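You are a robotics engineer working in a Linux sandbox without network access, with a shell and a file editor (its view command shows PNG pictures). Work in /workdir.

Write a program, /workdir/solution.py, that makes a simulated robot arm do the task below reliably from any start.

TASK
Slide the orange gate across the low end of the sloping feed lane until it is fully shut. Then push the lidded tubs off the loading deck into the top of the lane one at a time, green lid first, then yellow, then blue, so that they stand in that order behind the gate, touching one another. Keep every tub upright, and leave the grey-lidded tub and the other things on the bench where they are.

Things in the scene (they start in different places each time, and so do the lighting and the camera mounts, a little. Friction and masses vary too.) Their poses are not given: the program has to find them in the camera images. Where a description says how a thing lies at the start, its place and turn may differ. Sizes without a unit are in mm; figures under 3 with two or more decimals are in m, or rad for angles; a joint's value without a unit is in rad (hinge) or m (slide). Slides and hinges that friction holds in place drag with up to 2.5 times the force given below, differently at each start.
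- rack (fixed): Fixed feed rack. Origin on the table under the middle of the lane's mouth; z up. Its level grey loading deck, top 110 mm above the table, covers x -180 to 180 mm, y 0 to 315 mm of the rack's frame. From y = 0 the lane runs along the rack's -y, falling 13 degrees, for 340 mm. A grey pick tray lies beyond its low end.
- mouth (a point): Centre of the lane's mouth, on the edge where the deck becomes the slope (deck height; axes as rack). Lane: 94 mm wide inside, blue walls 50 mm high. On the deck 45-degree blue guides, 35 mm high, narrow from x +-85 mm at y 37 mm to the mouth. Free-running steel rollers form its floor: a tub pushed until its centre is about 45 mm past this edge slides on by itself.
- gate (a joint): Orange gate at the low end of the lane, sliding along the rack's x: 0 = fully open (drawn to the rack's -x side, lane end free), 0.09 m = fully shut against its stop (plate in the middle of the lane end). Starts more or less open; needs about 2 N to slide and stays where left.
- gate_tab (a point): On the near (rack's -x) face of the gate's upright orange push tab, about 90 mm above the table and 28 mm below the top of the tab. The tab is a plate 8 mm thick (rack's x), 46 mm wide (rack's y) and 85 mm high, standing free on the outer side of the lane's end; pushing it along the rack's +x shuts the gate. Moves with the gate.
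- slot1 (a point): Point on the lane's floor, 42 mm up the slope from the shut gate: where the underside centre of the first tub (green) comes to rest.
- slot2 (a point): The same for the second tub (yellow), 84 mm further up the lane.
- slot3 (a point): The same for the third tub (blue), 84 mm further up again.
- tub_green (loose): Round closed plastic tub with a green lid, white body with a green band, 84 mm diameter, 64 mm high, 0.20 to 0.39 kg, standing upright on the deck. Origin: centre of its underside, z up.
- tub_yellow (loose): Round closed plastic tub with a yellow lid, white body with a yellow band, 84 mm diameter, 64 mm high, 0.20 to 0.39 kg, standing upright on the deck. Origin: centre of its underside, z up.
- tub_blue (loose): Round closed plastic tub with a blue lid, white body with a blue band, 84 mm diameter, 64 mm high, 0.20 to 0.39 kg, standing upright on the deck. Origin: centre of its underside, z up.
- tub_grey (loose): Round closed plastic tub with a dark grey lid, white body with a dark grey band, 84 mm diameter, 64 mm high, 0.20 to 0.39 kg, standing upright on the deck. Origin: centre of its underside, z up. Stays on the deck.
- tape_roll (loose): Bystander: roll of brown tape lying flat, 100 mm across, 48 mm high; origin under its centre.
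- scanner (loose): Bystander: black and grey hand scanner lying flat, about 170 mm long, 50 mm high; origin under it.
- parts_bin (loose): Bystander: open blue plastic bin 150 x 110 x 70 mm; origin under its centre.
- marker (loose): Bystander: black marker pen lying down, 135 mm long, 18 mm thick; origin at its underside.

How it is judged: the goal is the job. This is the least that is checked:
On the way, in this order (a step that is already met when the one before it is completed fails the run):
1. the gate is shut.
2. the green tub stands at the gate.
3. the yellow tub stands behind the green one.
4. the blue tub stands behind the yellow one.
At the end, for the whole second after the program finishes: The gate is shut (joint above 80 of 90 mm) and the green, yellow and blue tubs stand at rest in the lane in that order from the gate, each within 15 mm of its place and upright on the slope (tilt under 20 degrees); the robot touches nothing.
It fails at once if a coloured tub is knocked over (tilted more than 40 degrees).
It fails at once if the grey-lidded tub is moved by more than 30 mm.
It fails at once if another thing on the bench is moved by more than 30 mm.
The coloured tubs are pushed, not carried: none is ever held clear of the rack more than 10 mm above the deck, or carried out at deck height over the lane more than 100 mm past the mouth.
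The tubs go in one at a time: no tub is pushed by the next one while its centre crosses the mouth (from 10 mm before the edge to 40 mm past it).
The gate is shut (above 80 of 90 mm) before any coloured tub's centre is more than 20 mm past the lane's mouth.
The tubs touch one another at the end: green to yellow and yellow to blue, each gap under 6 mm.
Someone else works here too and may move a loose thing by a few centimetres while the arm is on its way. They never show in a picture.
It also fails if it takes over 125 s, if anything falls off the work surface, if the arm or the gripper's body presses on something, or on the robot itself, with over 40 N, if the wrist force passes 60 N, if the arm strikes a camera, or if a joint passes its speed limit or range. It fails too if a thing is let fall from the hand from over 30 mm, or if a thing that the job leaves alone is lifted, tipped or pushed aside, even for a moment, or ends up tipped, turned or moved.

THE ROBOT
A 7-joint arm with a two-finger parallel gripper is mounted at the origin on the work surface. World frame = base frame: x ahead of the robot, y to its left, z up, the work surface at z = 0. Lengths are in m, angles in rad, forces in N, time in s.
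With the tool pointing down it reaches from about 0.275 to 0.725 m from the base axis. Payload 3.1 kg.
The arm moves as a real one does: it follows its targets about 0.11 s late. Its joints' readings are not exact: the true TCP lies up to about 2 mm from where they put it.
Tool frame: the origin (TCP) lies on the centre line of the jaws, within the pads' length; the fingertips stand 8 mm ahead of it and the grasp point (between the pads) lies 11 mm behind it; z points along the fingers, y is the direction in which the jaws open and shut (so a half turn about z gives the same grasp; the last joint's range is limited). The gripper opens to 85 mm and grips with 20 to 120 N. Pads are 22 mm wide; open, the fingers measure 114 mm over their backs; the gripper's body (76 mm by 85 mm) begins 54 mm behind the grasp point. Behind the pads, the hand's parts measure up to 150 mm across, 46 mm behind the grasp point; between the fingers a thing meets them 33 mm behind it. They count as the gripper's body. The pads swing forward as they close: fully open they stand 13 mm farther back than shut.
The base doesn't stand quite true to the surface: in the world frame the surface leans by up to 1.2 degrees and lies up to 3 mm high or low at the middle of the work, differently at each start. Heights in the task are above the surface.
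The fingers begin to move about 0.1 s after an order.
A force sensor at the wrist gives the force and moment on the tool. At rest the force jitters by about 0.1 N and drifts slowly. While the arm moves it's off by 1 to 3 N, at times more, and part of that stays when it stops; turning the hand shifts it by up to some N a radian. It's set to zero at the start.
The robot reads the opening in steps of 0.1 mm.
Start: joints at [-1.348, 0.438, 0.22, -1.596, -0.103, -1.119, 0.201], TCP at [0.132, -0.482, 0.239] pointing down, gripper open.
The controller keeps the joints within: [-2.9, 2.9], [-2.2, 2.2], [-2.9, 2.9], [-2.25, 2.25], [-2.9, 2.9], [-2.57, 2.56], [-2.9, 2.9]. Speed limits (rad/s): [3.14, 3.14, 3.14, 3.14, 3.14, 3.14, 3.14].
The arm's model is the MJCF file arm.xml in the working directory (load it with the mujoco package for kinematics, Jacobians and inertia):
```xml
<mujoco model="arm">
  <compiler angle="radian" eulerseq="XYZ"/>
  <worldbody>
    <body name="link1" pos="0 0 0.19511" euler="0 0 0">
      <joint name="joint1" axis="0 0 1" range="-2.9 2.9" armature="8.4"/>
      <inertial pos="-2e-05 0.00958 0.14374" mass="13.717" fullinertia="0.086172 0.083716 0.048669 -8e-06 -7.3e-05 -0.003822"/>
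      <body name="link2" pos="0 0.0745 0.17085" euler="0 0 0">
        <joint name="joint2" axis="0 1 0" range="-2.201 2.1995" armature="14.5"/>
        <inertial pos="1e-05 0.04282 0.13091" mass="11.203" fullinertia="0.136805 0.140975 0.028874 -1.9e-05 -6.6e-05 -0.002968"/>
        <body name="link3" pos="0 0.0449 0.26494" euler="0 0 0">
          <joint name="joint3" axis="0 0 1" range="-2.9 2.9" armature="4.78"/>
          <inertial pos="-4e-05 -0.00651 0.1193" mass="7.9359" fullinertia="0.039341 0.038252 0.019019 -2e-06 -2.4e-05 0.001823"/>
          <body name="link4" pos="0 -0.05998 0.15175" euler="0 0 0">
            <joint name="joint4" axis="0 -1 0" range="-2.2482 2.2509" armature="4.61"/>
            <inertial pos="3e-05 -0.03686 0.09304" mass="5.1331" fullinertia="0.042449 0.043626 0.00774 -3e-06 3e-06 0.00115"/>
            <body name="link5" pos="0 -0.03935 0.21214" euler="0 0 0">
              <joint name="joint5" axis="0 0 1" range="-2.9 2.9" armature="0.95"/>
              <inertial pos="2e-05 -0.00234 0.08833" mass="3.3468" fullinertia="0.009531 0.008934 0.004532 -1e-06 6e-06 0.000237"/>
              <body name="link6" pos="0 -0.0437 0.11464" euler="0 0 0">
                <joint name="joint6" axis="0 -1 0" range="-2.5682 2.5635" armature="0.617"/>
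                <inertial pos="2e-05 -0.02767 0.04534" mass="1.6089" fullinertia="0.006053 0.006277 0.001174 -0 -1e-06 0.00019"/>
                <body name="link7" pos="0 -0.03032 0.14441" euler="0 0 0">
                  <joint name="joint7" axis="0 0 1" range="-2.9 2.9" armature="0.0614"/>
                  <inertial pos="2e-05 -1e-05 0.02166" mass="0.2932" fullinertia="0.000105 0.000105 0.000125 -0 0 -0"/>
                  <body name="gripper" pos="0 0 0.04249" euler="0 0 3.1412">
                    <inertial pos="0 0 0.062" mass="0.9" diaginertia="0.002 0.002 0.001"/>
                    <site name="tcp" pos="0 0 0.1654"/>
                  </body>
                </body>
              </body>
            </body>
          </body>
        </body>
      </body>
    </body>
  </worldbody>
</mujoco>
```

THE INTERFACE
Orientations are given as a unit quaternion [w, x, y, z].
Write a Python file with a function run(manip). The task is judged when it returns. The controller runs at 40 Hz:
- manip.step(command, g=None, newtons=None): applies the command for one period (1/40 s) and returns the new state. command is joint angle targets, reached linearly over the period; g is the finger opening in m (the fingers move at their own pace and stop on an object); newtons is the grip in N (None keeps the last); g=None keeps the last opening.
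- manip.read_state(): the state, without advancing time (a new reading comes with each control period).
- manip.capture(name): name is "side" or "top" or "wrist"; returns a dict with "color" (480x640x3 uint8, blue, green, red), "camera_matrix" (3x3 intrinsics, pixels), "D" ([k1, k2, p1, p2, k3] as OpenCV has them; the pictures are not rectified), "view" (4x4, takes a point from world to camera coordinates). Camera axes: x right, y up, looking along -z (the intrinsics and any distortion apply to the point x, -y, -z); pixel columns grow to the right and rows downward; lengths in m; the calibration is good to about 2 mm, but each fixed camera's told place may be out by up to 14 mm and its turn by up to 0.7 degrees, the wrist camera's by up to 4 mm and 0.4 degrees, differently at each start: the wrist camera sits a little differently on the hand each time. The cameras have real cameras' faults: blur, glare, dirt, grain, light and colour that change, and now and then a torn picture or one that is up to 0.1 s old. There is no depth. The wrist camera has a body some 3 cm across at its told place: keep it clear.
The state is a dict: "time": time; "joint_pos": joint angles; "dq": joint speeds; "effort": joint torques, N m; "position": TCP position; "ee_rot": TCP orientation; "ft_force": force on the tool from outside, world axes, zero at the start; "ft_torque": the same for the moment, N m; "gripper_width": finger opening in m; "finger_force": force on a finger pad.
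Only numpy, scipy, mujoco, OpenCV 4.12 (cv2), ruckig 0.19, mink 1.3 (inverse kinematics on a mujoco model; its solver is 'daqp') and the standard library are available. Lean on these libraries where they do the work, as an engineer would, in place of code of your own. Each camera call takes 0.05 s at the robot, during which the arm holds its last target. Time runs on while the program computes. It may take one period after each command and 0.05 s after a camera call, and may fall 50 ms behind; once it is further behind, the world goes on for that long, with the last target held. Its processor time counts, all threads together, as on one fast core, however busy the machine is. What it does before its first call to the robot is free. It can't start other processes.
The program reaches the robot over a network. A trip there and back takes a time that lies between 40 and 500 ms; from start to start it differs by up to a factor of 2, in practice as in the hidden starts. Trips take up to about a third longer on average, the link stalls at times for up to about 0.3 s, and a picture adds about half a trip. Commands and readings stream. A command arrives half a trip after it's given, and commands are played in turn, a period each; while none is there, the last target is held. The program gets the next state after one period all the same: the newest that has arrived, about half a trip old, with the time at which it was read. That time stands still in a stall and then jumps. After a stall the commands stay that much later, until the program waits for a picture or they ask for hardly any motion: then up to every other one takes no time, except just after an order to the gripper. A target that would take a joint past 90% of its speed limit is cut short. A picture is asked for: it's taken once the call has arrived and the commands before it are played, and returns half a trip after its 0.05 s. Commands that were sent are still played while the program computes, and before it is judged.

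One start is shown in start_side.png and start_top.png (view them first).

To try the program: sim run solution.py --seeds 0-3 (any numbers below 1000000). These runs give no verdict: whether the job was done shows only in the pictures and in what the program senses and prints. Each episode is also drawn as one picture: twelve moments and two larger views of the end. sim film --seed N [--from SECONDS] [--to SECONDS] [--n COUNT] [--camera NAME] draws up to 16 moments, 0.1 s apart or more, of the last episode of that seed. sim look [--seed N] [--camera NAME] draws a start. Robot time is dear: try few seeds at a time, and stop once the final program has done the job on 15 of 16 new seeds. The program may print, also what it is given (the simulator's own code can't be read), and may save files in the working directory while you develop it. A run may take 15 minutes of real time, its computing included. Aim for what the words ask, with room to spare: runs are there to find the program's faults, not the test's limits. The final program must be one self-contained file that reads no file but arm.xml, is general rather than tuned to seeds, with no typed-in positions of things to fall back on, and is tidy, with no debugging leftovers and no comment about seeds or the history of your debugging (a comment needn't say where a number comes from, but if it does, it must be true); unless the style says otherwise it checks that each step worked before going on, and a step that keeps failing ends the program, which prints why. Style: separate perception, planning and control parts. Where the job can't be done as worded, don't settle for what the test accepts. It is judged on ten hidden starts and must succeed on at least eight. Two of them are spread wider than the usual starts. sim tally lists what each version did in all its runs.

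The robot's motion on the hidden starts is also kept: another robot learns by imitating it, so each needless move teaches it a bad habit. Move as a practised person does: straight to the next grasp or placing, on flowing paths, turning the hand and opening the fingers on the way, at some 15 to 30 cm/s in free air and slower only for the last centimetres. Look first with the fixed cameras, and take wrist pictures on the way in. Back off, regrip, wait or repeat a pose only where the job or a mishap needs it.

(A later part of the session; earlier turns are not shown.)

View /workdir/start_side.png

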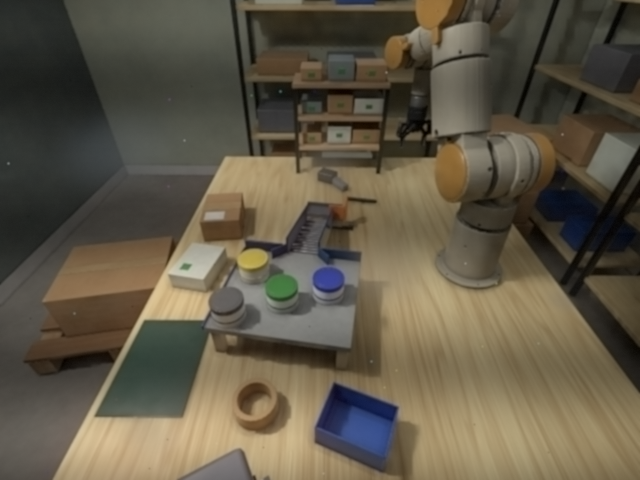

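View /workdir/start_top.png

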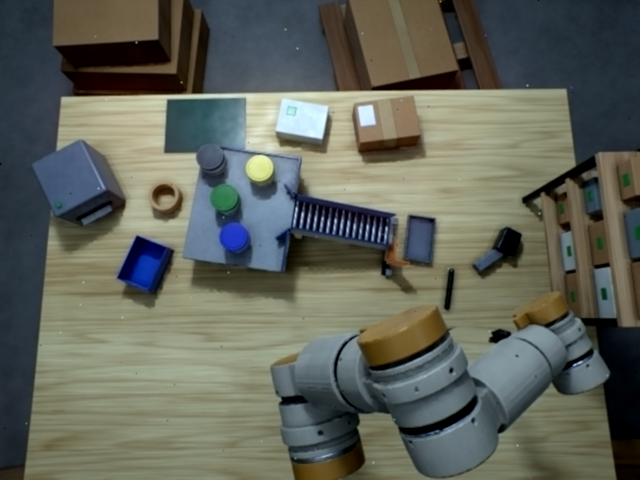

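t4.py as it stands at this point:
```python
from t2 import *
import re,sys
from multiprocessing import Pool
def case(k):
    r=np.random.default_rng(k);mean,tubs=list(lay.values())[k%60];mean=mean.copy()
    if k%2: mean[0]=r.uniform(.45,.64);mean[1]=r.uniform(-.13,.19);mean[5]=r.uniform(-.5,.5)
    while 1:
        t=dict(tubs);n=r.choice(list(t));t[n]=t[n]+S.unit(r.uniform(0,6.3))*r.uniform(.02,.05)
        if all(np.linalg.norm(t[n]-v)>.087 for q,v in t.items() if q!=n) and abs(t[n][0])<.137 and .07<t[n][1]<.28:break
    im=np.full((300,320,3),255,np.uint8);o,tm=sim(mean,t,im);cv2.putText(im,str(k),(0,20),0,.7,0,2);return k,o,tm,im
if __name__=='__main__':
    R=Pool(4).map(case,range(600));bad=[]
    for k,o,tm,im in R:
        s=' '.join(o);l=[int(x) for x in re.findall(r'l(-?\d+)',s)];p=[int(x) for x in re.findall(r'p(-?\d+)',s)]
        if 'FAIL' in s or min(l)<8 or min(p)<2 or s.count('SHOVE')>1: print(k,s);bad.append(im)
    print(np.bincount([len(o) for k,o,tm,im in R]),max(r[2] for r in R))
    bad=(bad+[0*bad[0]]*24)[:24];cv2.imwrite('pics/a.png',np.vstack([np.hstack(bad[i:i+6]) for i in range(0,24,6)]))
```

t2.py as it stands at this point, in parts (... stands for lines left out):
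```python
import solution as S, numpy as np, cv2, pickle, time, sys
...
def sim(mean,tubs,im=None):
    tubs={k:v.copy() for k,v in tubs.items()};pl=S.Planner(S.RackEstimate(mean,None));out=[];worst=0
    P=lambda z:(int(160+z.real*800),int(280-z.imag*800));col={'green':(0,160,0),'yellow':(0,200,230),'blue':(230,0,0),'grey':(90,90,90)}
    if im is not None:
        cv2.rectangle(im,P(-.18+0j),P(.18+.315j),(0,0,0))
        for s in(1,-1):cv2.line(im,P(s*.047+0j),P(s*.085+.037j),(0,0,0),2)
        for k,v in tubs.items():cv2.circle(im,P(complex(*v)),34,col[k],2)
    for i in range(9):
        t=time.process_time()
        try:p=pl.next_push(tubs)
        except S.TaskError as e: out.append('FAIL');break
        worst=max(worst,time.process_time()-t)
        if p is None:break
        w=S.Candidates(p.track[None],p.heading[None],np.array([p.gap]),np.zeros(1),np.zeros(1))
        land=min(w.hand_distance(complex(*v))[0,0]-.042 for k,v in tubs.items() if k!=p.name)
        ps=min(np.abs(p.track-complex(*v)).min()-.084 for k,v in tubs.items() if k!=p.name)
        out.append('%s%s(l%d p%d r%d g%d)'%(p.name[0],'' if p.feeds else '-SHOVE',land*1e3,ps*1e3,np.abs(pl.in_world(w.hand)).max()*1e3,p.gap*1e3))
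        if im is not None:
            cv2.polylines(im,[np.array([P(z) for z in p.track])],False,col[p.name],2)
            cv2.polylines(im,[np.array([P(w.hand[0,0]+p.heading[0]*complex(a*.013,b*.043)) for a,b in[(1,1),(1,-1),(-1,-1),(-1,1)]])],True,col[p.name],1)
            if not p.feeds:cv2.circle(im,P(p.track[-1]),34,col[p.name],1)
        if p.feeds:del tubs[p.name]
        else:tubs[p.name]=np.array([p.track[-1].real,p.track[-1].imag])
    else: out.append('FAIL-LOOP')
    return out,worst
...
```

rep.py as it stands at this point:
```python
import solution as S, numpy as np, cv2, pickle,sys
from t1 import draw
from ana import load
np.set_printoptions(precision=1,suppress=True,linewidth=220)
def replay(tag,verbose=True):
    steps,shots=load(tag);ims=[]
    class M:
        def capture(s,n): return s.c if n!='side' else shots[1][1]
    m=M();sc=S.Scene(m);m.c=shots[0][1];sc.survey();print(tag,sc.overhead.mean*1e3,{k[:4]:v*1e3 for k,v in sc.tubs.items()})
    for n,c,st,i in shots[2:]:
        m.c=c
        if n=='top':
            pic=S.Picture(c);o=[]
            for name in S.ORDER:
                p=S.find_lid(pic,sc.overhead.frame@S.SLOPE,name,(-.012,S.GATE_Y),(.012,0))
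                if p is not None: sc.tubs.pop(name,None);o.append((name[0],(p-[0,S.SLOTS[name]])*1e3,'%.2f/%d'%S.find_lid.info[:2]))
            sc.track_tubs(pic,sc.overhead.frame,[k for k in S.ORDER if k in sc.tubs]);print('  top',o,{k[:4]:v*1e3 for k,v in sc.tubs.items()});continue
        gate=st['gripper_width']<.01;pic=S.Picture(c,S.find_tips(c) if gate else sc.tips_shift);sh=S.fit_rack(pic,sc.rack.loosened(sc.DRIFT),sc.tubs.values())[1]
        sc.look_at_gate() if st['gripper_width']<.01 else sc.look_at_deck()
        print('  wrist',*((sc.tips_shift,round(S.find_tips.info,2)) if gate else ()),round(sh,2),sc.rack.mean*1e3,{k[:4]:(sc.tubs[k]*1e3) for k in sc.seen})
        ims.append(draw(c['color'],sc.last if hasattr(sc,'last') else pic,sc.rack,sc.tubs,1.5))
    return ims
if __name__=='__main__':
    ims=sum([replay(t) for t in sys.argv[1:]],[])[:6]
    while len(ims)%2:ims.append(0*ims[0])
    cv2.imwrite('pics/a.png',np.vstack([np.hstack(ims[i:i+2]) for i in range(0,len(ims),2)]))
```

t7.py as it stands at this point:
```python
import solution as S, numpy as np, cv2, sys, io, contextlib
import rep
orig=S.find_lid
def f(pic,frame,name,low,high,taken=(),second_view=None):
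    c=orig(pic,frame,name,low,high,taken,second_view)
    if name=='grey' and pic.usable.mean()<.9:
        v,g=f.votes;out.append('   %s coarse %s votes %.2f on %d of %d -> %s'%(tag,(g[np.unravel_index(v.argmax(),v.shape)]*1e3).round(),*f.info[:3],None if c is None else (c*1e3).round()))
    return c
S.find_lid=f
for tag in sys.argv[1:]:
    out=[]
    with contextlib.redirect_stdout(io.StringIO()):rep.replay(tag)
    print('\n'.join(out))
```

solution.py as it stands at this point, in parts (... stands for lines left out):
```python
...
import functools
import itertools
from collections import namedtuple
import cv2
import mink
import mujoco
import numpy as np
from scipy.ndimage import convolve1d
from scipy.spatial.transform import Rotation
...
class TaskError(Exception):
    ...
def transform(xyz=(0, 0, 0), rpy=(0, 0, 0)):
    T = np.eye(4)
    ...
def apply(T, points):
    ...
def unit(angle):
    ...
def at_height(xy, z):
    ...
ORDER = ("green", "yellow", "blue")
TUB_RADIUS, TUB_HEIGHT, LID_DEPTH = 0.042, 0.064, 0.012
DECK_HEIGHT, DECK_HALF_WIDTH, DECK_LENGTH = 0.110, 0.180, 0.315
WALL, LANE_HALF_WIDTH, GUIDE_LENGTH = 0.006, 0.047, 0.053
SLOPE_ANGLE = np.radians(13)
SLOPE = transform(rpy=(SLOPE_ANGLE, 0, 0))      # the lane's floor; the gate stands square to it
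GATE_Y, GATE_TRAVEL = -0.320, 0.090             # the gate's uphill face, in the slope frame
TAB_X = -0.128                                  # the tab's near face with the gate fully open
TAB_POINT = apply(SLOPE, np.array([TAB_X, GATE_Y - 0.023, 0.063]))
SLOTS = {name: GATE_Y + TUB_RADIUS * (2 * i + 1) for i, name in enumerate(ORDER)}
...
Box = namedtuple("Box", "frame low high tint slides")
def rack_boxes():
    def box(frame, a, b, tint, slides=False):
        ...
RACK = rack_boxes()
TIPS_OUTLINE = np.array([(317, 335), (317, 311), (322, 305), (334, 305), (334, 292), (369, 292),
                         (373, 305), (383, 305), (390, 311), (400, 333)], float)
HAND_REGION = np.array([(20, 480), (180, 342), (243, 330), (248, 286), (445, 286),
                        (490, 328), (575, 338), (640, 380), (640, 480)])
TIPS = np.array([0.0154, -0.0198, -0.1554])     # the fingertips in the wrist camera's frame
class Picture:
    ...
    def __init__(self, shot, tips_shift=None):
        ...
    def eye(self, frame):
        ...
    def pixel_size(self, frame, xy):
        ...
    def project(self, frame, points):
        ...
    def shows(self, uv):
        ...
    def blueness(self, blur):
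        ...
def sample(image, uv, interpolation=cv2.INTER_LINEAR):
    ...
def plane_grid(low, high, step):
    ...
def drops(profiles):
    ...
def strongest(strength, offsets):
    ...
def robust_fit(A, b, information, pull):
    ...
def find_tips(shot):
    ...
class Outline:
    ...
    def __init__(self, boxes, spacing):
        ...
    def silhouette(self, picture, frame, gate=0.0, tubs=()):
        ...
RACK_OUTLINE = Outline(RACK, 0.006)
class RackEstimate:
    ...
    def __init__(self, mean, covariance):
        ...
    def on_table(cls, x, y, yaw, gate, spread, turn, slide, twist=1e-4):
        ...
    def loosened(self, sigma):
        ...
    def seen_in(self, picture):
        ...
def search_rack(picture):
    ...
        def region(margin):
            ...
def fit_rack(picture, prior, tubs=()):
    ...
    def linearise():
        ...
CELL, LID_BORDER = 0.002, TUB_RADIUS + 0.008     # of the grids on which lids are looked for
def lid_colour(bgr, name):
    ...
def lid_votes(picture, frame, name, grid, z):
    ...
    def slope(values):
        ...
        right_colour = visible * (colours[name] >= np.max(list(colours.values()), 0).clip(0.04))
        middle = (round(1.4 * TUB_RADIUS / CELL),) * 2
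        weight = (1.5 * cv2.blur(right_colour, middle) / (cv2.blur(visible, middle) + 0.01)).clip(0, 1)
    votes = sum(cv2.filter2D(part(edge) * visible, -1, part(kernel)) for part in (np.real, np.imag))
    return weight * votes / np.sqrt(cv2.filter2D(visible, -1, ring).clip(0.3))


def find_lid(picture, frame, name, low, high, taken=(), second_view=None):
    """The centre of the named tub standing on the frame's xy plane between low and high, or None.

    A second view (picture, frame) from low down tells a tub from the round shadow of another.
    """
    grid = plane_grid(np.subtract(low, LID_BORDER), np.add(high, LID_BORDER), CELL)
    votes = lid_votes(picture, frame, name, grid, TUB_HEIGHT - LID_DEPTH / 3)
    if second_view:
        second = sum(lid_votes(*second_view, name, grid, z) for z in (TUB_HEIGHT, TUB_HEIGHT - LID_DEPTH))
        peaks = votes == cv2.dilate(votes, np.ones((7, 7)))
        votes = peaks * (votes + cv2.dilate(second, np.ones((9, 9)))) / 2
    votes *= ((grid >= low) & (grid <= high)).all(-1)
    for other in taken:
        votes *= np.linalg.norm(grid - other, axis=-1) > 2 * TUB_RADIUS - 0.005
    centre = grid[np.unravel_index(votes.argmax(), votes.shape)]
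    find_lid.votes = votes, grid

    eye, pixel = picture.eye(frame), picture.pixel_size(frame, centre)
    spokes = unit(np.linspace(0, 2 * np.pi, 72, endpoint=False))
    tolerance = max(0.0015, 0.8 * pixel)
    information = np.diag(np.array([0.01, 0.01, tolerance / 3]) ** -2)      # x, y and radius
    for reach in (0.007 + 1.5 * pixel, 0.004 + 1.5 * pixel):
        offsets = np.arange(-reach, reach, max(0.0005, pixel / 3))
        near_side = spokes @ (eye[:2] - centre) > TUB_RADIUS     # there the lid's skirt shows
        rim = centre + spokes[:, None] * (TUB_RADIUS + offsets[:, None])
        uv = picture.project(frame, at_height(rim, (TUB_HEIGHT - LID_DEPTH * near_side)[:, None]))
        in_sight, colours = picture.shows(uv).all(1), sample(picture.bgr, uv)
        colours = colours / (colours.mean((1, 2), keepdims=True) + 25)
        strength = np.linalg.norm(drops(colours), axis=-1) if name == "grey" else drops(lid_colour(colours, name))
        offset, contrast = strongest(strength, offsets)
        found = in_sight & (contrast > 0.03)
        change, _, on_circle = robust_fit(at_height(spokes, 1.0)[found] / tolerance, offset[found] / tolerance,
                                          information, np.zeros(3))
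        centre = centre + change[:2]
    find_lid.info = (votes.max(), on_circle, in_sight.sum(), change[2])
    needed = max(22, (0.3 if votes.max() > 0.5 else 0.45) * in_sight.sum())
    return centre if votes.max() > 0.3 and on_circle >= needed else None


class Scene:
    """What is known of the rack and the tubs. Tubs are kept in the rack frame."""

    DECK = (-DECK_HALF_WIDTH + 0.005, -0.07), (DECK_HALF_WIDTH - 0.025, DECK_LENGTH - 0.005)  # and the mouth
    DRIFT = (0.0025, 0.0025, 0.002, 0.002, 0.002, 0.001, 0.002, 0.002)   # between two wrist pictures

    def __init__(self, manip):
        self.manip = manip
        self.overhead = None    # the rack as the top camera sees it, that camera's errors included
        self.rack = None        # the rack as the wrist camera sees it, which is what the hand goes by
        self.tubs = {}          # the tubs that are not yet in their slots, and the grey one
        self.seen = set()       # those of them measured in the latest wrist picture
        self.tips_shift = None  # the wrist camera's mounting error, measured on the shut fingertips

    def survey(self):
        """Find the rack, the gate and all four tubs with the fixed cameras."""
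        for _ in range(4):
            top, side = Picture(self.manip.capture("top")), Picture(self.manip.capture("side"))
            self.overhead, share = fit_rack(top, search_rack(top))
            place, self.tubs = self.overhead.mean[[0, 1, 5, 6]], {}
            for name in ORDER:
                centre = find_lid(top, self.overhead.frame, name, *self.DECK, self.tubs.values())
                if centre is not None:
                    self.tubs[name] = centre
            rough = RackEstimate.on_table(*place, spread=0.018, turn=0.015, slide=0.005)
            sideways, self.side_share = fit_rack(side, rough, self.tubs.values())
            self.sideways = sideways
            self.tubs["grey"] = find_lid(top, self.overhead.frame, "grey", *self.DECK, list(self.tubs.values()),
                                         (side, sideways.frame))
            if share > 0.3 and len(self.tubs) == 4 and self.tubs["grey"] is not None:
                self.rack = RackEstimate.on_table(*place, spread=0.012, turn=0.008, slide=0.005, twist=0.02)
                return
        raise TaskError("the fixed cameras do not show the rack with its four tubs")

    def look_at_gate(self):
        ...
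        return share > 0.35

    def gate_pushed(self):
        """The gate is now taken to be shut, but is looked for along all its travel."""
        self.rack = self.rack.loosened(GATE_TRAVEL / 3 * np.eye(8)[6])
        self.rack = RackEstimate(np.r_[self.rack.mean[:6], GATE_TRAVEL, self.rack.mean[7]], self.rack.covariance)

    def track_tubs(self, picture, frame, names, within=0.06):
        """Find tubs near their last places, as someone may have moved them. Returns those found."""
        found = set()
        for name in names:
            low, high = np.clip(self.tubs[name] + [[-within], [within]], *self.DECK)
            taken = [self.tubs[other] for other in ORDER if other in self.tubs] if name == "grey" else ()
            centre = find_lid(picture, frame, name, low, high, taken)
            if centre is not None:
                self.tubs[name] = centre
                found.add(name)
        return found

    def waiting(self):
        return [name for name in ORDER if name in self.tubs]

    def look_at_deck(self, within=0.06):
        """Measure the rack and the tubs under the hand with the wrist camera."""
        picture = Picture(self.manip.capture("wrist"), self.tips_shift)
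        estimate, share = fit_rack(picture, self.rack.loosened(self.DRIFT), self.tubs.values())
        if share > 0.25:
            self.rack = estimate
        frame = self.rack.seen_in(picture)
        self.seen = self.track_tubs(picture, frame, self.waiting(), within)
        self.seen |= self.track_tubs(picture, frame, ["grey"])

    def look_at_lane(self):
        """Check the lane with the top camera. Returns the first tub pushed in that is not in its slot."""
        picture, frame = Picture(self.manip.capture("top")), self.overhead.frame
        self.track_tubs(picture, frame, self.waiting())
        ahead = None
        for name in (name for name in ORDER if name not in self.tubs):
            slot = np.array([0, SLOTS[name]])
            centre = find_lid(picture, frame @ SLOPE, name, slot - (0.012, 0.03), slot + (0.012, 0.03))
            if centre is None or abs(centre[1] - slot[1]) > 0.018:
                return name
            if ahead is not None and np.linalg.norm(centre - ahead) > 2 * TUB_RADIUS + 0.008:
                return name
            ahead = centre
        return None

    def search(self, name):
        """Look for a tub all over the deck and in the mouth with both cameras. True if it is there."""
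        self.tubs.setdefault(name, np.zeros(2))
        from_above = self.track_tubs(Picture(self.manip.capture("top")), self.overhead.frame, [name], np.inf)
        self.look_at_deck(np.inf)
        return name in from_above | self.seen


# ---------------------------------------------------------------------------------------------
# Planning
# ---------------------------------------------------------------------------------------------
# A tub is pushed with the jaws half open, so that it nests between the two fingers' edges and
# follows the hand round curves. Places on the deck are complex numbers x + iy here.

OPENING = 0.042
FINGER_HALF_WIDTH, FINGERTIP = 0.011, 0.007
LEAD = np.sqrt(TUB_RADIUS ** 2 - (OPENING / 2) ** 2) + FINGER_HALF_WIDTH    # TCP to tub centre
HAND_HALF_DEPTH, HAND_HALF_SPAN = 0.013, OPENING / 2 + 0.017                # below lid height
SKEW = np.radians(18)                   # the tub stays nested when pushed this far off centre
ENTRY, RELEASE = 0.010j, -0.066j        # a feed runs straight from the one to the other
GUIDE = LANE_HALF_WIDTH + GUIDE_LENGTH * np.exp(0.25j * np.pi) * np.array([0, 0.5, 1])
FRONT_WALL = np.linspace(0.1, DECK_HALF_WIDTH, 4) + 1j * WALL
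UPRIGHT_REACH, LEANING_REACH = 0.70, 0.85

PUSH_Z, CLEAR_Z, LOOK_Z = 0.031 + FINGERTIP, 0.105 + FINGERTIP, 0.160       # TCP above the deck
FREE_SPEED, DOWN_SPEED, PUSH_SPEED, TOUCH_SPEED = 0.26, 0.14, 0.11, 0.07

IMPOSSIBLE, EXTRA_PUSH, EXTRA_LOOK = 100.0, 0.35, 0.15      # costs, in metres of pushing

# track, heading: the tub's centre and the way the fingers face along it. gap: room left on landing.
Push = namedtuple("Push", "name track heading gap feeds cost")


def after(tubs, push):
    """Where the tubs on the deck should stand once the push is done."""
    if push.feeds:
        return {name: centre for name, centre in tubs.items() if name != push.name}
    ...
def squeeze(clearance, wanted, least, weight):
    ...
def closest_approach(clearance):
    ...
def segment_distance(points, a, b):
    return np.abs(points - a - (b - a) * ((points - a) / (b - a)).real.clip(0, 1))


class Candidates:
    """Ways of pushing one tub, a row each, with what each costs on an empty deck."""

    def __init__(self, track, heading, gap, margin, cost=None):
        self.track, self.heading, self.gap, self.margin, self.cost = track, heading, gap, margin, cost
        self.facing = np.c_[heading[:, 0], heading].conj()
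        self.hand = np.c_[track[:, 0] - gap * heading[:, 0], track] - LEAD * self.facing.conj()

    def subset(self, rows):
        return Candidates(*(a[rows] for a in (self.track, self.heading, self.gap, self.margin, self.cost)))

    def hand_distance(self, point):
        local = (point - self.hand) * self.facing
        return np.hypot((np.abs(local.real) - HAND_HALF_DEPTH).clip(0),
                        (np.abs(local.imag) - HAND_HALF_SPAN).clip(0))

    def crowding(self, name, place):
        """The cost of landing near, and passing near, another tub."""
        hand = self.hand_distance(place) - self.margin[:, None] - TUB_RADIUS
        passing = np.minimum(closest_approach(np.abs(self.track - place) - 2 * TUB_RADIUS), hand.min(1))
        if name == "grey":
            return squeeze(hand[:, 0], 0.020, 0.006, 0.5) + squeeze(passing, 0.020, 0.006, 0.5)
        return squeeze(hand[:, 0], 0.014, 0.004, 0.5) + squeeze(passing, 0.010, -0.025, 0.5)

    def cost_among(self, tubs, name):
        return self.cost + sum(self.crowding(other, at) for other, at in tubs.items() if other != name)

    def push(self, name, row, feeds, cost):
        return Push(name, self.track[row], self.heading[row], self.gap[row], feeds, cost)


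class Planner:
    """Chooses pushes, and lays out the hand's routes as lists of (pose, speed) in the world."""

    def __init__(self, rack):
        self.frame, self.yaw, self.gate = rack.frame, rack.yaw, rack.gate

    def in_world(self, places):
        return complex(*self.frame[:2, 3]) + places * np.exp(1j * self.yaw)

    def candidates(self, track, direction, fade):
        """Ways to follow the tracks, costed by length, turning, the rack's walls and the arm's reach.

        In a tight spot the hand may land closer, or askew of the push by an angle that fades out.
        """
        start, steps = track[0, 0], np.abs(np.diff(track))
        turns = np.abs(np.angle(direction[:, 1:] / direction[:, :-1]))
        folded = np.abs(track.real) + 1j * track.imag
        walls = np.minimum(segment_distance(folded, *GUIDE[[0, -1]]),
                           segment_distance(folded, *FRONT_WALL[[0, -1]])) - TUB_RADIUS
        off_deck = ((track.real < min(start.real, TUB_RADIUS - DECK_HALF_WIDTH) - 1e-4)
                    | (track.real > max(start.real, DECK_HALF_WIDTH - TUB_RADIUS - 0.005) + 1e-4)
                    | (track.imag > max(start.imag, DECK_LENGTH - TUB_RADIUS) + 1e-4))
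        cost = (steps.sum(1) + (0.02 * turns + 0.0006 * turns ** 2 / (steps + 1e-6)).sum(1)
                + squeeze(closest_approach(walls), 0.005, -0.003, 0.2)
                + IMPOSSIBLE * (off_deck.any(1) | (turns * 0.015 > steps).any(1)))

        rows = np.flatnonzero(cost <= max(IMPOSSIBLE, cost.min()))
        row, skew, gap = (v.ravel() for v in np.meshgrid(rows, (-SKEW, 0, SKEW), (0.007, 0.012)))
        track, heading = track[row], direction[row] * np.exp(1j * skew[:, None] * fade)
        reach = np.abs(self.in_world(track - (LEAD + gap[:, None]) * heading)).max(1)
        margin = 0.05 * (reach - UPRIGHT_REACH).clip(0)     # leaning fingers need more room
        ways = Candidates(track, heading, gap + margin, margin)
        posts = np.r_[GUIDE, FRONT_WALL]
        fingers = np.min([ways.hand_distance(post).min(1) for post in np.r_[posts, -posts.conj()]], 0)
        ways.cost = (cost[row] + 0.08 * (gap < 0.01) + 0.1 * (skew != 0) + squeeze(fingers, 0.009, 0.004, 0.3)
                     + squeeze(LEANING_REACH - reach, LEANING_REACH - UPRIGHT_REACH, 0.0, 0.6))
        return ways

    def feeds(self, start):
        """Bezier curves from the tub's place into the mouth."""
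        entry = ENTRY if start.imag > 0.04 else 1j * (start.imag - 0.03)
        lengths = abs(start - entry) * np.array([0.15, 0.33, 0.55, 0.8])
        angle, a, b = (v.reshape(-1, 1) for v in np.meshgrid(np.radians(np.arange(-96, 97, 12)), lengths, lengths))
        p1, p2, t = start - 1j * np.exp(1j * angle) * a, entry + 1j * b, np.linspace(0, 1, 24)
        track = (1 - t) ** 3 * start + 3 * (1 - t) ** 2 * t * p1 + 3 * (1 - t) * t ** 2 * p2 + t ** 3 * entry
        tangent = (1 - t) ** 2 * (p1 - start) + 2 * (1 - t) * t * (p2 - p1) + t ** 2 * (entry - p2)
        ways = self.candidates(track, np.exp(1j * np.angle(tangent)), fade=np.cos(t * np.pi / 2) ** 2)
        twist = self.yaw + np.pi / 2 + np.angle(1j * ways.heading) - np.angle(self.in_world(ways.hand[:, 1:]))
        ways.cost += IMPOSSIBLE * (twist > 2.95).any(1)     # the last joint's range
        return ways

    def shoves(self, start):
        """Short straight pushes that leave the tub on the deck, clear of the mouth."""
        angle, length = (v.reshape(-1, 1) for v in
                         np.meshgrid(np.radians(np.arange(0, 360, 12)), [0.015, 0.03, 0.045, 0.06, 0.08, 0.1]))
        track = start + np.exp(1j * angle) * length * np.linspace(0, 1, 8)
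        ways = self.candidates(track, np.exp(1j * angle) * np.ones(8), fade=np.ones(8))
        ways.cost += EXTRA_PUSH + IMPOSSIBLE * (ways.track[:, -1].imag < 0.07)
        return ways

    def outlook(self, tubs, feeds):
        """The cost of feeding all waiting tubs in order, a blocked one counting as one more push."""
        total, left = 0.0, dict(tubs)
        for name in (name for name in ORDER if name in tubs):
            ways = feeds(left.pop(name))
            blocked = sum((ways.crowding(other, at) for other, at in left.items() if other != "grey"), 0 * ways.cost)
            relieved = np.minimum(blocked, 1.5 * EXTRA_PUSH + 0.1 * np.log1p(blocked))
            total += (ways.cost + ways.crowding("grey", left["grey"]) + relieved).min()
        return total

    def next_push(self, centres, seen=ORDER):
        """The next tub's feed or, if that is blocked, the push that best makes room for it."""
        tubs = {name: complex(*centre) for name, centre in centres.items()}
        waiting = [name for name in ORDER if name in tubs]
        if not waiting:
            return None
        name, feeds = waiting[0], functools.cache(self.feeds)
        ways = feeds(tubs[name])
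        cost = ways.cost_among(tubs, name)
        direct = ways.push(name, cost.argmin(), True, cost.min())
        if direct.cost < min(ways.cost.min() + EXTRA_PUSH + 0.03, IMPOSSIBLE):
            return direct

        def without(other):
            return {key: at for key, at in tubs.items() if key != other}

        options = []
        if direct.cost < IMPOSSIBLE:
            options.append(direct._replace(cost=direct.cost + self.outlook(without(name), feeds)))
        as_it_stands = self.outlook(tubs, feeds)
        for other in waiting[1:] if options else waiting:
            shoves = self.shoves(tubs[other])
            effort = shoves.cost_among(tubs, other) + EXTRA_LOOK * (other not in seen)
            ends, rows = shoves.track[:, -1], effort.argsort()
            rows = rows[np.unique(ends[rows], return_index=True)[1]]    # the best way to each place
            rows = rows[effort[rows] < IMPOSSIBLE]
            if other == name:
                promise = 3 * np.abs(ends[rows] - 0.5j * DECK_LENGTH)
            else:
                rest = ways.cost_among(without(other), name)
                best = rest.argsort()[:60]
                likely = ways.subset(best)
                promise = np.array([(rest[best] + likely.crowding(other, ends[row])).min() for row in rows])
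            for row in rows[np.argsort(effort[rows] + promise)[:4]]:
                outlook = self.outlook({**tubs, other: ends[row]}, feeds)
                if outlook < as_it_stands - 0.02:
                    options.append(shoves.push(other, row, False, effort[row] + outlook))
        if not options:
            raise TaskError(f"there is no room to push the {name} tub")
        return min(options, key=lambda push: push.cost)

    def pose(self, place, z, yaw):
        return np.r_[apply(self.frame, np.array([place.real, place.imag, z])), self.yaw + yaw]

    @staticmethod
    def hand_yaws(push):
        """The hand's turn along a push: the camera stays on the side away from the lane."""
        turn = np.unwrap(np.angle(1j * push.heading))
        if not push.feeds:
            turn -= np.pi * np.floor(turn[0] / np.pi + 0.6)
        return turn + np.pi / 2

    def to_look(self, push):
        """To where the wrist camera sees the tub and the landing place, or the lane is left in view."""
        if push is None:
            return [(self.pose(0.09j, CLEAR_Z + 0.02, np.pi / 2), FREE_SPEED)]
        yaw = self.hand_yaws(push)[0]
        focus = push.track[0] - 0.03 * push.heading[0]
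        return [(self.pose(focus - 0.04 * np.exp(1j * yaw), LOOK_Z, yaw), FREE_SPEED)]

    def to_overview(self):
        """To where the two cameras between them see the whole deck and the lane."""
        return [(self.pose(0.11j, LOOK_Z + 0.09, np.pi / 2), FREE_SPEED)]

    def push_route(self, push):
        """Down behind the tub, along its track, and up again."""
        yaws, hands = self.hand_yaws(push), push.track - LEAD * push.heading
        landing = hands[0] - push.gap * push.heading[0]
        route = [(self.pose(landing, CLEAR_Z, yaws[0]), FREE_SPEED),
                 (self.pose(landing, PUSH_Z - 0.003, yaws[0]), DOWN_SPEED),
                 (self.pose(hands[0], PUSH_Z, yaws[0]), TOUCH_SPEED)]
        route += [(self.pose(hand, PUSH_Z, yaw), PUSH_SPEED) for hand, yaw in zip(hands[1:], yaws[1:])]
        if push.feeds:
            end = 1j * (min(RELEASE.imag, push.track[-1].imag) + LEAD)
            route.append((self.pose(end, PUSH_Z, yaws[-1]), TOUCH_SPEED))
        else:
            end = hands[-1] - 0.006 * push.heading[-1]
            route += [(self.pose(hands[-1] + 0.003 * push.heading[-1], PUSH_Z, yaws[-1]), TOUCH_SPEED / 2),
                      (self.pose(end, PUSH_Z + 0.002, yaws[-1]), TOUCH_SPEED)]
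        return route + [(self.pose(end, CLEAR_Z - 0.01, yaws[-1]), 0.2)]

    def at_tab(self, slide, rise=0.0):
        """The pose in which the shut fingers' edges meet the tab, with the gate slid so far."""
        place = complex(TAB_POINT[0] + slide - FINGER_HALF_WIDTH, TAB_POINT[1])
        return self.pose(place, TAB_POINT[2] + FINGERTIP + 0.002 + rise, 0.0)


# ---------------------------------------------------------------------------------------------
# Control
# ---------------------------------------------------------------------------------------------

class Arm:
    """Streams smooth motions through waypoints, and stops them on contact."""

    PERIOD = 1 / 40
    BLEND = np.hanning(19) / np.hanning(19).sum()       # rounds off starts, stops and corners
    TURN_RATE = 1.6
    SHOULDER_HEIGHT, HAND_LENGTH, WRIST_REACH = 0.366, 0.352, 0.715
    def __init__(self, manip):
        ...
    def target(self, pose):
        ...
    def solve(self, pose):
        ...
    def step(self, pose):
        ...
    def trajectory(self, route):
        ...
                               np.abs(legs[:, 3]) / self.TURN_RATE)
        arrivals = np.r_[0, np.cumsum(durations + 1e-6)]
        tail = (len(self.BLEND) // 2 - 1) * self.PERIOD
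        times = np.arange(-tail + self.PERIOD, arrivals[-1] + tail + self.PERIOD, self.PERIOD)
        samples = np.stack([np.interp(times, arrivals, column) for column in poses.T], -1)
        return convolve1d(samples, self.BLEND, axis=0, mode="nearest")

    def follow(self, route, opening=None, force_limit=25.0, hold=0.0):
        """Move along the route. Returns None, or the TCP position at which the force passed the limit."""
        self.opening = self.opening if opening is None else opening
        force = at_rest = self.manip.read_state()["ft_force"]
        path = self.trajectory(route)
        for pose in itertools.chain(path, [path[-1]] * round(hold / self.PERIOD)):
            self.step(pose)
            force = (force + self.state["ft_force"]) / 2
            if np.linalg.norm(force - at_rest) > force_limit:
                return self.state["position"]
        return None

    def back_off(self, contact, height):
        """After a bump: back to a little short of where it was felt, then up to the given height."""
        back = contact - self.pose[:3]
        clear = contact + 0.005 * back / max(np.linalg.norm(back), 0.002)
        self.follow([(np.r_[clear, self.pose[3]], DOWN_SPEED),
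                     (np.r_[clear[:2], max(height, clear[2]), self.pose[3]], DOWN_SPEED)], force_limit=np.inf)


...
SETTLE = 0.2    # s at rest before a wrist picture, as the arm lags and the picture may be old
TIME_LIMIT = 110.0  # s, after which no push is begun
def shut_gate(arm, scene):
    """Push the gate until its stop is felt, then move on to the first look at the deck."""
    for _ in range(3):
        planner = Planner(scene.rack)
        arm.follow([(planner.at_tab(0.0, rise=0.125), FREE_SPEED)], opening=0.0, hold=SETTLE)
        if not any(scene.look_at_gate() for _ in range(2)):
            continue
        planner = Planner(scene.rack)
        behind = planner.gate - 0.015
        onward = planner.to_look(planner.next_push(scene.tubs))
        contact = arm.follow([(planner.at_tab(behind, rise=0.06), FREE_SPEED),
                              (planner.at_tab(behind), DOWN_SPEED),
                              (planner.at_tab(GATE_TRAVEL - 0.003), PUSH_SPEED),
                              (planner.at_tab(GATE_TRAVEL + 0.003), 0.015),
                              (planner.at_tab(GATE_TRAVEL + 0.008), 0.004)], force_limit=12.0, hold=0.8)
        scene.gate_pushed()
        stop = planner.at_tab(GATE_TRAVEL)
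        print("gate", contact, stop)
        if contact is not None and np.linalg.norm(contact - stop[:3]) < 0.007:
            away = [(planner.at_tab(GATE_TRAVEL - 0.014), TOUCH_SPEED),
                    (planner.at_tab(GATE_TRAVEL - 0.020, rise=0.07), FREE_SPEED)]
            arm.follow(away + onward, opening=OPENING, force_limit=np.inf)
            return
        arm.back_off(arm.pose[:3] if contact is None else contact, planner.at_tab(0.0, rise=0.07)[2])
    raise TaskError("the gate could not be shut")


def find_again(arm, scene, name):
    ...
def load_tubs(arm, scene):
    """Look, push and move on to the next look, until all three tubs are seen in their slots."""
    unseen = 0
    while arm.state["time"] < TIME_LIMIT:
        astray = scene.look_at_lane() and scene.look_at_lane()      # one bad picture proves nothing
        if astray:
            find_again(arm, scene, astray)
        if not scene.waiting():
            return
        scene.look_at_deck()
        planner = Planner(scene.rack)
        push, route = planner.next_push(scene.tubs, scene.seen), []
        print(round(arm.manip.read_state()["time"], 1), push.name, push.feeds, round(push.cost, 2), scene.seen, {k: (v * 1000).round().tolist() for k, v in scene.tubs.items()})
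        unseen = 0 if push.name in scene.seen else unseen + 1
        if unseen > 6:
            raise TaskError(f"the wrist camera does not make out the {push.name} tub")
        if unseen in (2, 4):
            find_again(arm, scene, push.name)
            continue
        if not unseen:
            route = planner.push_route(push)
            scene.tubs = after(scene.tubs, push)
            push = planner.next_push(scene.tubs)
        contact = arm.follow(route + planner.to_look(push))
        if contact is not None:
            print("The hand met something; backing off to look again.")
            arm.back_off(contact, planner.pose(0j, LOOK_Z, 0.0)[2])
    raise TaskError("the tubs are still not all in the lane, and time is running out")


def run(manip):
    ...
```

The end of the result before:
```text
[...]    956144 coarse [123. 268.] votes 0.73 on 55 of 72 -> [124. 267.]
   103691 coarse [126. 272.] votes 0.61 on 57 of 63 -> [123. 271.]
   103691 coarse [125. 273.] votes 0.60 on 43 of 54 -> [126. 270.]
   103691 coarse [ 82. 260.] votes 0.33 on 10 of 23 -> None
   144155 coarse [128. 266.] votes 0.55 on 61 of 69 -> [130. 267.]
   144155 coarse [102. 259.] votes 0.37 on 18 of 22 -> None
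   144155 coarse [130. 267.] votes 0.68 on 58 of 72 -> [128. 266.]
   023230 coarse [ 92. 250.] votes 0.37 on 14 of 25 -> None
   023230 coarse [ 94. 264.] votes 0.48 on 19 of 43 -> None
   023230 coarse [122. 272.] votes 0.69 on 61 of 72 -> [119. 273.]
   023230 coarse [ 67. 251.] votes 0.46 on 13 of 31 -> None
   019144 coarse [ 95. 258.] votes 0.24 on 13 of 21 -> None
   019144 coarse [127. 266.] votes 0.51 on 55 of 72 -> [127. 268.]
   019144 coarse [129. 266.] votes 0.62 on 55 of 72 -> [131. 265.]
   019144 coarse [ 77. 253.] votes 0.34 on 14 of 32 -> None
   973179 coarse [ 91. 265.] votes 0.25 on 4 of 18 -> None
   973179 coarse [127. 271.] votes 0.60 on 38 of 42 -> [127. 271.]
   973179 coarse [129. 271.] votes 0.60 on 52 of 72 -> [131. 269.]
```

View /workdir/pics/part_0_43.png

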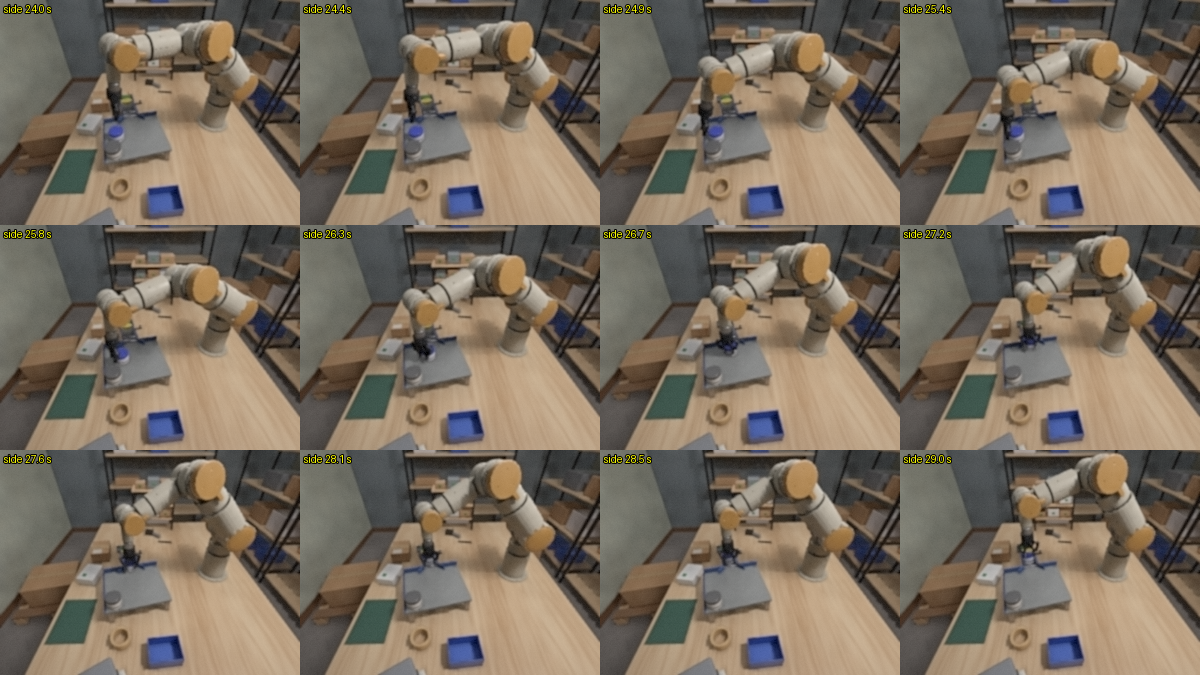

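```bash
cd /workdir; python - <<'E'
s=open('solution.py').read()
def rep(a,b):
    global s
    assert s.count(a)==1,(a,s.count(a)); s=s.replace(a,b)
def between(a,b,new):
    global s
    i=s.index(a);j=s.index(b,i);s=s[:i]+new+s[j:]
rep("taken=(), second_view=None):","taken=(), second_view=None, least=22):")
rep("""    A second view (picture, frame) from low down tells a tub from the round shadow of another.
""","""    It keeps clear of the places taken, and at least so many of 72 points on its rim must be seen.
    A second view (picture, frame) from low down tells a tub from the round shadow of another.
""")
rep("needed = max(22,","needed = max(least,")
rep("slide=0.005, twist=0.02","slide=0.008, twist=0.02")
between("    def track_tubs(","    def search(self",'''    def waiting(self):
        return [name for name in ORDER if name in self.tubs]

    def find_near(self, picture, frame, name, within, **options):
        low, high = np.clip(self.tubs[name] + [[-within], [within]], *self.DECK)
        return find_lid(picture, frame, name, low, high, **options)

    def track_from_above(self, picture, names, within=MOVED):
        """Notice tubs that have left their last places. Returns the names of the tubs found."""
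        found = {name: self.find_near(picture, self.overhead.frame, name, within) for name in names}
        for name, centre in found.items():
            if centre is not None and np.linalg.norm(centre - self.tubs[name]) > 0.008:
                self.tubs[name] = centre
                self.rough.add(name)
        return {name for name, centre in found.items() if centre is not None}

    def look_at_deck(self, within=MOVED):
        """Measure the rack and the tubs under the hand with the wrist camera."""
        picture = Picture(self.manip.capture("wrist"), self.tips_shift)
        estimate, share = fit_rack(picture, self.rack.loosened(self.DRIFT), self.tubs.values())
        if share > 0.25:
            self.rack = estimate
        frame = self.rack.seen_in(picture)
        found = {name: self.find_near(picture, frame, name, within) for name in self.waiting()}
        found["grey"] = self.find_near(picture, frame, "grey", 0.012, least=26)
        if found["grey"] is None:       # shadows look like it, so a move takes strong evidence
            taken = [self.tubs[name] if found[name] is None else found[name] for name in self.waiting()]
            found["grey"] = self.find_near(picture, frame, "grey", self.MOVED, taken=taken, least=45)
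        found = {name: centre for name, centre in found.items() if centre is not None}

        # Where both cameras saw a tub, their difference corrects what only the top camera saw.
        errors = [self.tubs[name] - found[name] for name in self.rough & found.keys()]
        errors = [error for error in errors if np.linalg.norm(error) < 0.012]
        if errors:
            error = np.mean(errors, 0)
            self.overhead.frame = self.overhead.frame @ transform((*error, 0))
            self.tubs.update({name: self.tubs[name] - error for name in self.rough & self.tubs.keys()})
        self.tubs.update(found)
        self.seen = set(found)
        self.rough -= self.seen

    def look_at_lane(self):
        """Check the lane with the top camera. Returns the first tub pushed in that is not in its slot."""
        picture, ahead = Picture(self.manip.capture("top")), None
        self.track_from_above(picture, self.waiting())
        for name in (name for name in ORDER if name not in self.tubs):
            slot = np.array([0, SLOTS[name]])
            centre = find_lid(picture, self.overhead.frame @ SLOPE, name, slot - (0.02, 0.03), slot + (0.02, 0.03))
            if centre is None or abs(centre[1] - slot[1]) > 0.018:
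                return name
            if ahead is not None and np.linalg.norm(centre - ahead) > 2 * TUB_RADIUS + 0.008:
                return name
            ahead = centre
        return None

''')
rep("""self.track_tubs(Picture(self.manip.capture("top")), self.overhead.frame, [name], np.inf)""","""self.track_from_above(Picture(self.manip.capture("top")), [name], np.inf)""")
rep("   # between two wrist pictures\n","   # between two wrist pictures\n    MOVED = 0.065                                                       # by someone else, at most\n")
rep("        self.tips_shift = None ","        self.rough = set()      # those of them known only from the top camera\n        self.tips_shift = None ")
rep("slide=0.008, twist=0.02)\n","slide=0.008, twist=0.02)\n                self.rough = set(self.tubs)\n")

# planner: hand yaws are part of the push
rep("""# track, heading: the tub's centre and the way the fingers face along it. gap: room left on landing.
Push = namedtuple("Push", "name track heading gap feeds cost")""","""# Along the push: the tub's centre, the way the fingers face and the hand's yaw in the rack frame.
# gap: the room left on landing. feeds: into the lane, not aside.
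Push = namedtuple("Push", "name track heading yaws gap feeds cost")""")
rep("""    def __init__(self, track, heading, gap, margin, cost=None):
        self.track, self.heading, self.gap, self.margin, self.cost = track, heading, gap, margin, cost
""","""    def __init__(self, track, heading, gap, margin):
        self.track, self.heading, self.gap, self.margin = track, heading, gap, margin
        self.yaws = np.unwrap(np.angle(1j * heading)) + np.pi / 2       # the camera behind the hand
        self.cost = np.zeros(len(track))
""")
rep("(self.track, self.heading, self.gap, self.margin, self.cost)))","(self.track, self.heading, self.gap, self.margin)))")
rep("self.heading[row], self.gap[row]","self.heading[row], self.yaws[row], self.gap[row]")
rep("""    def __init__(self, rack):
        self.frame, self.yaw, self.gate = rack.frame, rack.yaw, rack.gate
""","""    def __init__(self, rack, hand_yaw=None):
        self.frame, self.yaw, self.gate = rack.frame, rack.yaw, rack.gate
        self.hand_yaw = np.pi / 2 if hand_yaw is None else hand_yaw - rack.yaw
""")
rep("""    def candidates(self""","""    def overturned(self, ways):
        \"\"\"Which of the ways turn the hand beyond the last joint's range.\"\"\"
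        return (self.yaw + ways.yaws - np.angle(self.in_world(ways.hand[:, 1:])) > 2.95).any(1)

    def candidates(self""")
between("        twist = self.yaw + np.pi / 2","        return ways\n\n    def shoves","        ways.cost += TURN_COST * np.abs(ways.yaws[:, 0] - self.hand_yaw) + IMPOSSIBLE * self.overturned(ways)\n")
rep("""        ways.cost += EXTRA_PUSH + IMPOSSIBLE * (ways.track[:, -1].imag < 0.07)
""","""        ways.yaws -= np.pi * np.round((ways.yaws - self.hand_yaw) / np.pi)      # either way round will do
        ways.yaws -= np.pi * self.overturned(ways)[:, None]
        turning = 2 * np.abs(ways.yaws[:, 0] - self.hand_yaw) + np.abs(ways.yaws[:, 0] - np.pi / 2)
        ways.cost += EXTRA_PUSH + TURN_COST * turning + IMPOSSIBLE * (ways.track[:, -1].imag < 0.07)
""")
rep("(0.02 * turns +","(TURN_COST * turns +")
rep("IMPOSSIBLE, EXTRA_PUSH, EXTRA_LOOK = 100.0, 0.35, 0.15      # costs, in metres of pushing","IMPOSSIBLE, EXTRA_PUSH, EXTRA_LOOK, TURN_COST = 100.0, 0.35, 0.15, 0.025   # in metres of pushing")
between("    @staticmethod\n    def hand_yaws","    def to_look","")
rep("self.hand_yaws(push)[0]","push.yaws[0]")
rep("self.hand_yaws(push), push.track","push.yaws, push.track")
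rep("TURN_RATE = 1.6","TURN_RATE = 1.8")
between("    def follow(","    def back_off",'''    def follow(self, route, force_limit=25.0, hold=0.0, opening=None, opening_from=0.0):
        """Move along the route and hold its end, setting the fingers once the TCP is at opening_from or higher.

        Returns None, or the TCP position at which the force passed the limit.
        """
        force = at_rest = self.manip.read_state()["ft_force"]
        path = self.trajectory(route)
        for pose in itertools.chain(path, [path[-1]] * round(hold / self.PERIOD)):
            if opening is not None and pose[2] >= opening_from:
                self.opening = opening
            self.step(pose)
            force = (force + self.state["ft_force"]) / 2
            if np.linalg.norm(force - at_rest) > force_limit:
                return self.state["position"]
        return None

''')
rep("""                              (planner.at_tab(GATE_TRAVEL - 0.003), PUSH_SPEED),
                              (planner.at_tab(GATE_TRAVEL + 0.003), 0.015),
                              (planner.at_tab(GATE_TRAVEL + 0.008), 0.004)]""","""                              (planner.at_tab(GATE_TRAVEL - 0.002), PUSH_SPEED),
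                              (planner.at_tab(GATE_TRAVEL + 0.0045), 0.035),
                              (planner.at_tab(GATE_TRAVEL + 0.008), 0.003)]""")
rep("""            away = [(planner.at_tab(GATE_TRAVEL - 0.014), TOUCH_SPEED),
                    (planner.at_tab(GATE_TRAVEL - 0.020, rise=0.07), FREE_SPEED)]
            arm.follow(away + onward, opening=OPENING, force_limit=np.inf)""","""            clear = planner.at_tab(GATE_TRAVEL - 0.020, rise=0.07)
            away = [(planner.at_tab(GATE_TRAVEL - 0.012), TOUCH_SPEED), (clear, FREE_SPEED)]
            arm.follow(away + onward, force_limit=np.inf, opening=OPENING, opening_from=clear[2])""")
rep("        planner = Planner(scene.rack)\n        push, route =","        planner = Planner(scene.rack, arm.pose[3])\n        push, route =")
rep("            push = planner.next_push(scene.tubs)\n","            push = Planner(scene.rack, route[-1][0][3]).next_push(scene.tubs)\n")
open('solution.py','w').write(s)
s=open('t2.py').read().replace("np.zeros(1),np.zeros(1)","np.zeros(1)");open('t2.py','w').write(s)
s=open('rep.py').read().replace("sc.track_tubs(pic,sc.overhead.frame,","sc.track_from_above(pic,").replace("(-.012,S.GATE_Y),(.012,0)","(-.02,S.SLOTS[name]-.03),(.02,S.SLOTS[name]+.03)");open('rep.py','w').write(s)
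s=open('t7.py').read().replace("taken=(),second_view=None):","*a,**k):").replace("high,taken,second_view)","high,*a,**k)");open('t7.py','w').write(s)
E
export OMP_NUM_THREADS=1; python t7.py 956144 103691 144155 023230 019144 973179;  python rep.py 023230 | sed 's/array//g' | cut -c1-210; python t4.py; python t2.py | grep SHOVE
```

```text
   956144 coarse [116. 266.] votes 0.20 on 17 of 17 -> None
   956144 coarse [ 91. 263.] votes 0.36 on 21 of 26 -> None
   956144 coarse [117. 270.] votes 0.52 on 42 of 48 -> [120. 269.]
   956144 coarse [122. 269.] votes 0.72 on 54 of 72 -> [124. 267.]
   103691 coarse [126. 272.] votes 0.61 on 57 of 63 -> [123. 271.]
   103691 coarse [125. 273.] votes 0.60 on 43 of 54 -> [126. 270.]
   103691 coarse [114. 262.] votes 0.09 on 15 of 16 -> None
   103691 coarse [ 81. 259.] votes 0.33 on 11 of 23 -> None
   144155 coarse [128. 266.] votes 0.55 on 61 of 69 -> [130. 267.]
   144155 coarse [118. 263.] votes 0.23 on 12 of 12 -> None
   144155 coarse [101. 260.] votes 0.39 on 16 of 22 -> None
   144155 coarse [130. 267.] votes 0.68 on 58 of 72 -> [128. 266.]
   023230 coarse [116. 266.] votes 0.00 on 1 of 9 -> None
   023230 coarse [ 85. 243.] votes 0.38 on 12 of 30 -> None
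   023230 coarse [123. 271.] votes 0.42 on 29 of 37 -> [124. 275.]
   023230 coarse [122. 273.] votes 0.67 on 61 of 72 -> [119. 273.]
   023230 coarse [107. 269.] votes 0.00 on 0 of 0 -> None
   023230 coarse [ 54. 248.] votes 0.54 on 17 of 34 -> None
   019144 coarse [119. 256.] votes 0.10 on 7 of 9 -> None
   019144 coarse [ 94. 259.] votes 0.24 on 12 of 21 -> None
   019144 coarse [127. 267.] votes 0.50 on 57 of 72 -> [127. 268.]
   019144 coarse [129. 268.] votes 0.62 on 57 of 72 -> [131. 265.]
   019144 coarse [119. 259.] votes 0.05 on 10 of 19 -> None
   019144 coarse [ 78. 254.] votes 0.34 on 15 of 31 -> None
   973179 coarse [119. 261.] votes 0.05 on 1 of 7 -> None
   973179 coarse [ 88. 266.] votes 0.25 on 7 of 19 -> None
   973179 coarse [131. 272.] votes 0.60 on 39 of 42 -> [127. 271.]
   973179 coarse [129. 271.] votes 0.60 on 52 of 72 -> [131. 269.]
023230 [600.5  14.4 109.2   5.8  -4.7  99.9  26.4  -0. ] {'gree': ([100.4, 154.1]), 'yell': ([ 12.2, 253.6]), 'blue': ([-43.2, 104.2]), 'grey': ([127.9, 278.1])}
  wrist [2.5 0. ] 0.86 0.77 [596.9   5.  111.6  -1.5   1.9  99.   22.5  -4.3] {}
  top [] {'gree': ([100.4, 154.1]), 'yell': ([ 12.2, 253.6]), 'blue': ([-43.2, 104.2]), 'grey': ([127.9, 278.1])}
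  wrist 0.78 [588.4   6.9 109.7   2.3   9.4 112.5  22.5 -19.2] {'blue': ([-47.8, 101.9]), 'yell': ([  5.7, 249.3]), 'gree': ([ 95.5, 150.9])}
  top [] {'gree': ([ 95.5, 150.9]), 'yell': ([  5.7, 249.3]), 'blue': ([-82.1, 106. ]), 'grey': ([122.6, 274.9])}
  wrist 0.67 [589.8   6.8 109.1   3.    8.8 112.3  22.5 -17.8] {'grey': ([123.7, 274.7]), 'blue': ([-76.6, 108. ]), 'yell': ([  8.5, 251.3]), 'gree': ([ 97.7, 152.5])}
  top [('g', ([ 9.7, -3.7]), '0.91/48')] {'yell': ([  8.5, 251.3]), 'blue': ([-76.6, 108. ]), 'grey': ([123.7, 274.7])}
  wrist 0.89 [589.    7.5 109.1   2.9  10.2 112.5  22.5 -17.4] {'yell': ([  7.9, 251.2]), 'grey': ([118.8, 272.7])}
  top [('g', ([10.2, -3.9]), '0.89/48'), ('y', ([ 4.8, -4.9]), '0.71/59')] {'blue': ([-76.6, 108. ]), 'grey': ([118.8, 272.7])}
  wrist 0.75 [587.8   6.6 110.    2.8   9.7 112.3  22.5 -16.5] {'blue': ([-77.9, 107.2])}
  top [('g', ([ 8.3, -7.5]), '0.89/43'), ('y', ([ 3.7, -4.7]), '0.72/58'), ('b', ([ 4.4, -2.7]), '0.85/47')] {'grey': ([118.8, 272.7])}
2 b-SHOVE(l15 p23 r697 g12) y-SHOVE(l27 p7 r634 g12) g(l64 p10 r632 g12) y(l157 p41 r591 g12) b(l120 p106 r762 g14)
41 g(l38 p1 r853 g14) y(l43 p39 r804 g17) b(l203 p162 r703 g12)
118 g(l90 p49 r573 g12) y(l6 p9 r661 g7) b(l21 p53 r692 g12)
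315 y-SHOVE(l7 p10 r679 g12) g(l24 p36 r809 g17) y(l11 p10 r667 g12) b(l60 p39 r766 g15)
375 g-SHOVE(l63 p11 r853 g19) y-SHOVE(l75 p12 r656 g12) g(l30 p-6 r851 g14) y(l19 p12 r664 g12) b(l59 p39 r753 g14)
[  0   0   0 491 107   2] 0.8789972420000001
5 y-SHOVE(l13 p37 r593 g12) g(l42 p10 r661 g12) y(l164 p46 r591 g12) b(l30 p62 r714 g12) 0.46
6 b-SHOVE(l31 p58 r522 g12) g(l36 p9 r652 g12) y(l20 p53 r679 g12) b(l178 p161 r518 g12) 0.56
8 b-SHOVE(l53 p25 r524 g12) g(l25 p7 r680 g12) y(l33 p71 r712 g12) b(l183 p157 r556 g12) 0.39
18 y-SHOVE(l56 p15 r560 g12) g(l28 p33 r729 g13) y(l15 p15 r579 g12) b(l35 p39 r688 g12) 0.54
21 b-SHOVE(l84 p54 r542 g12) g(l30 p17 r742 g14) y(l65 p12 r630 g12) b(l147 p151 r568 g12) 0.67
22 b-SHOVE(l48 p32 r638 g12) g(l47 p12 r647 g12) y(l160 p49 r586 g12) b(l31 p63 r713 g12) 0.78
25 b-SHOVE(l67 p29 r546 g12) g(l39 p10 r638 g12) y(l26 p40 r755 g14) b(l176 p154 r591 g12) 0.63
39 b-SHOVE(l78 p60 r563 g12) g(l41 p9 r670 g12) y(l24 p33 r765 g15) b(l214 p176 r604 g12) 0.48
68 y-SHOVE(l61 p23 r520 g12) g(l64 p8 r567 g12) y(l161 p65 r537 g12) b(l22 p57 r702 g12) 0.52
71 b-SHOVE(l91 p70 r455 g12) g(l23 p8 r646 g12) y(l38 p70 r668 g12) b(l216 p181 r545 g12) 0.65
85 y-SHOVE(l23 p56 r502 g12) g(l59 p9 r617 g12) y(l169 p42 r502 g12) b(l24 p63 r662 g12) 0.71
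87 y-SHOVE(l43 p50 r626 g12) g(l21 p19 r585 g12) y(l48 p79 r711 g12) b(l113 p99 r660 g12) 0.65
88 b-SHOVE(l31 p18 r556 g12) g(l30 p26 r715 g12) y(l45 p10 r628 g12) b(l151 p152 r555 g12) 0.68
100 y-SHOVE(l30 p66 r531 g12) g(l46 p9 r653 g12) y(l185 p47 r514 g12) b(l23 p61 r669 g12) 0.54
101 b-SHOVE(l64 p24 r538 g12) g(l28 p15 r732 g13) y(l60 p9 r636 g12) b(l135 p136 r564 g12) 0.7
```

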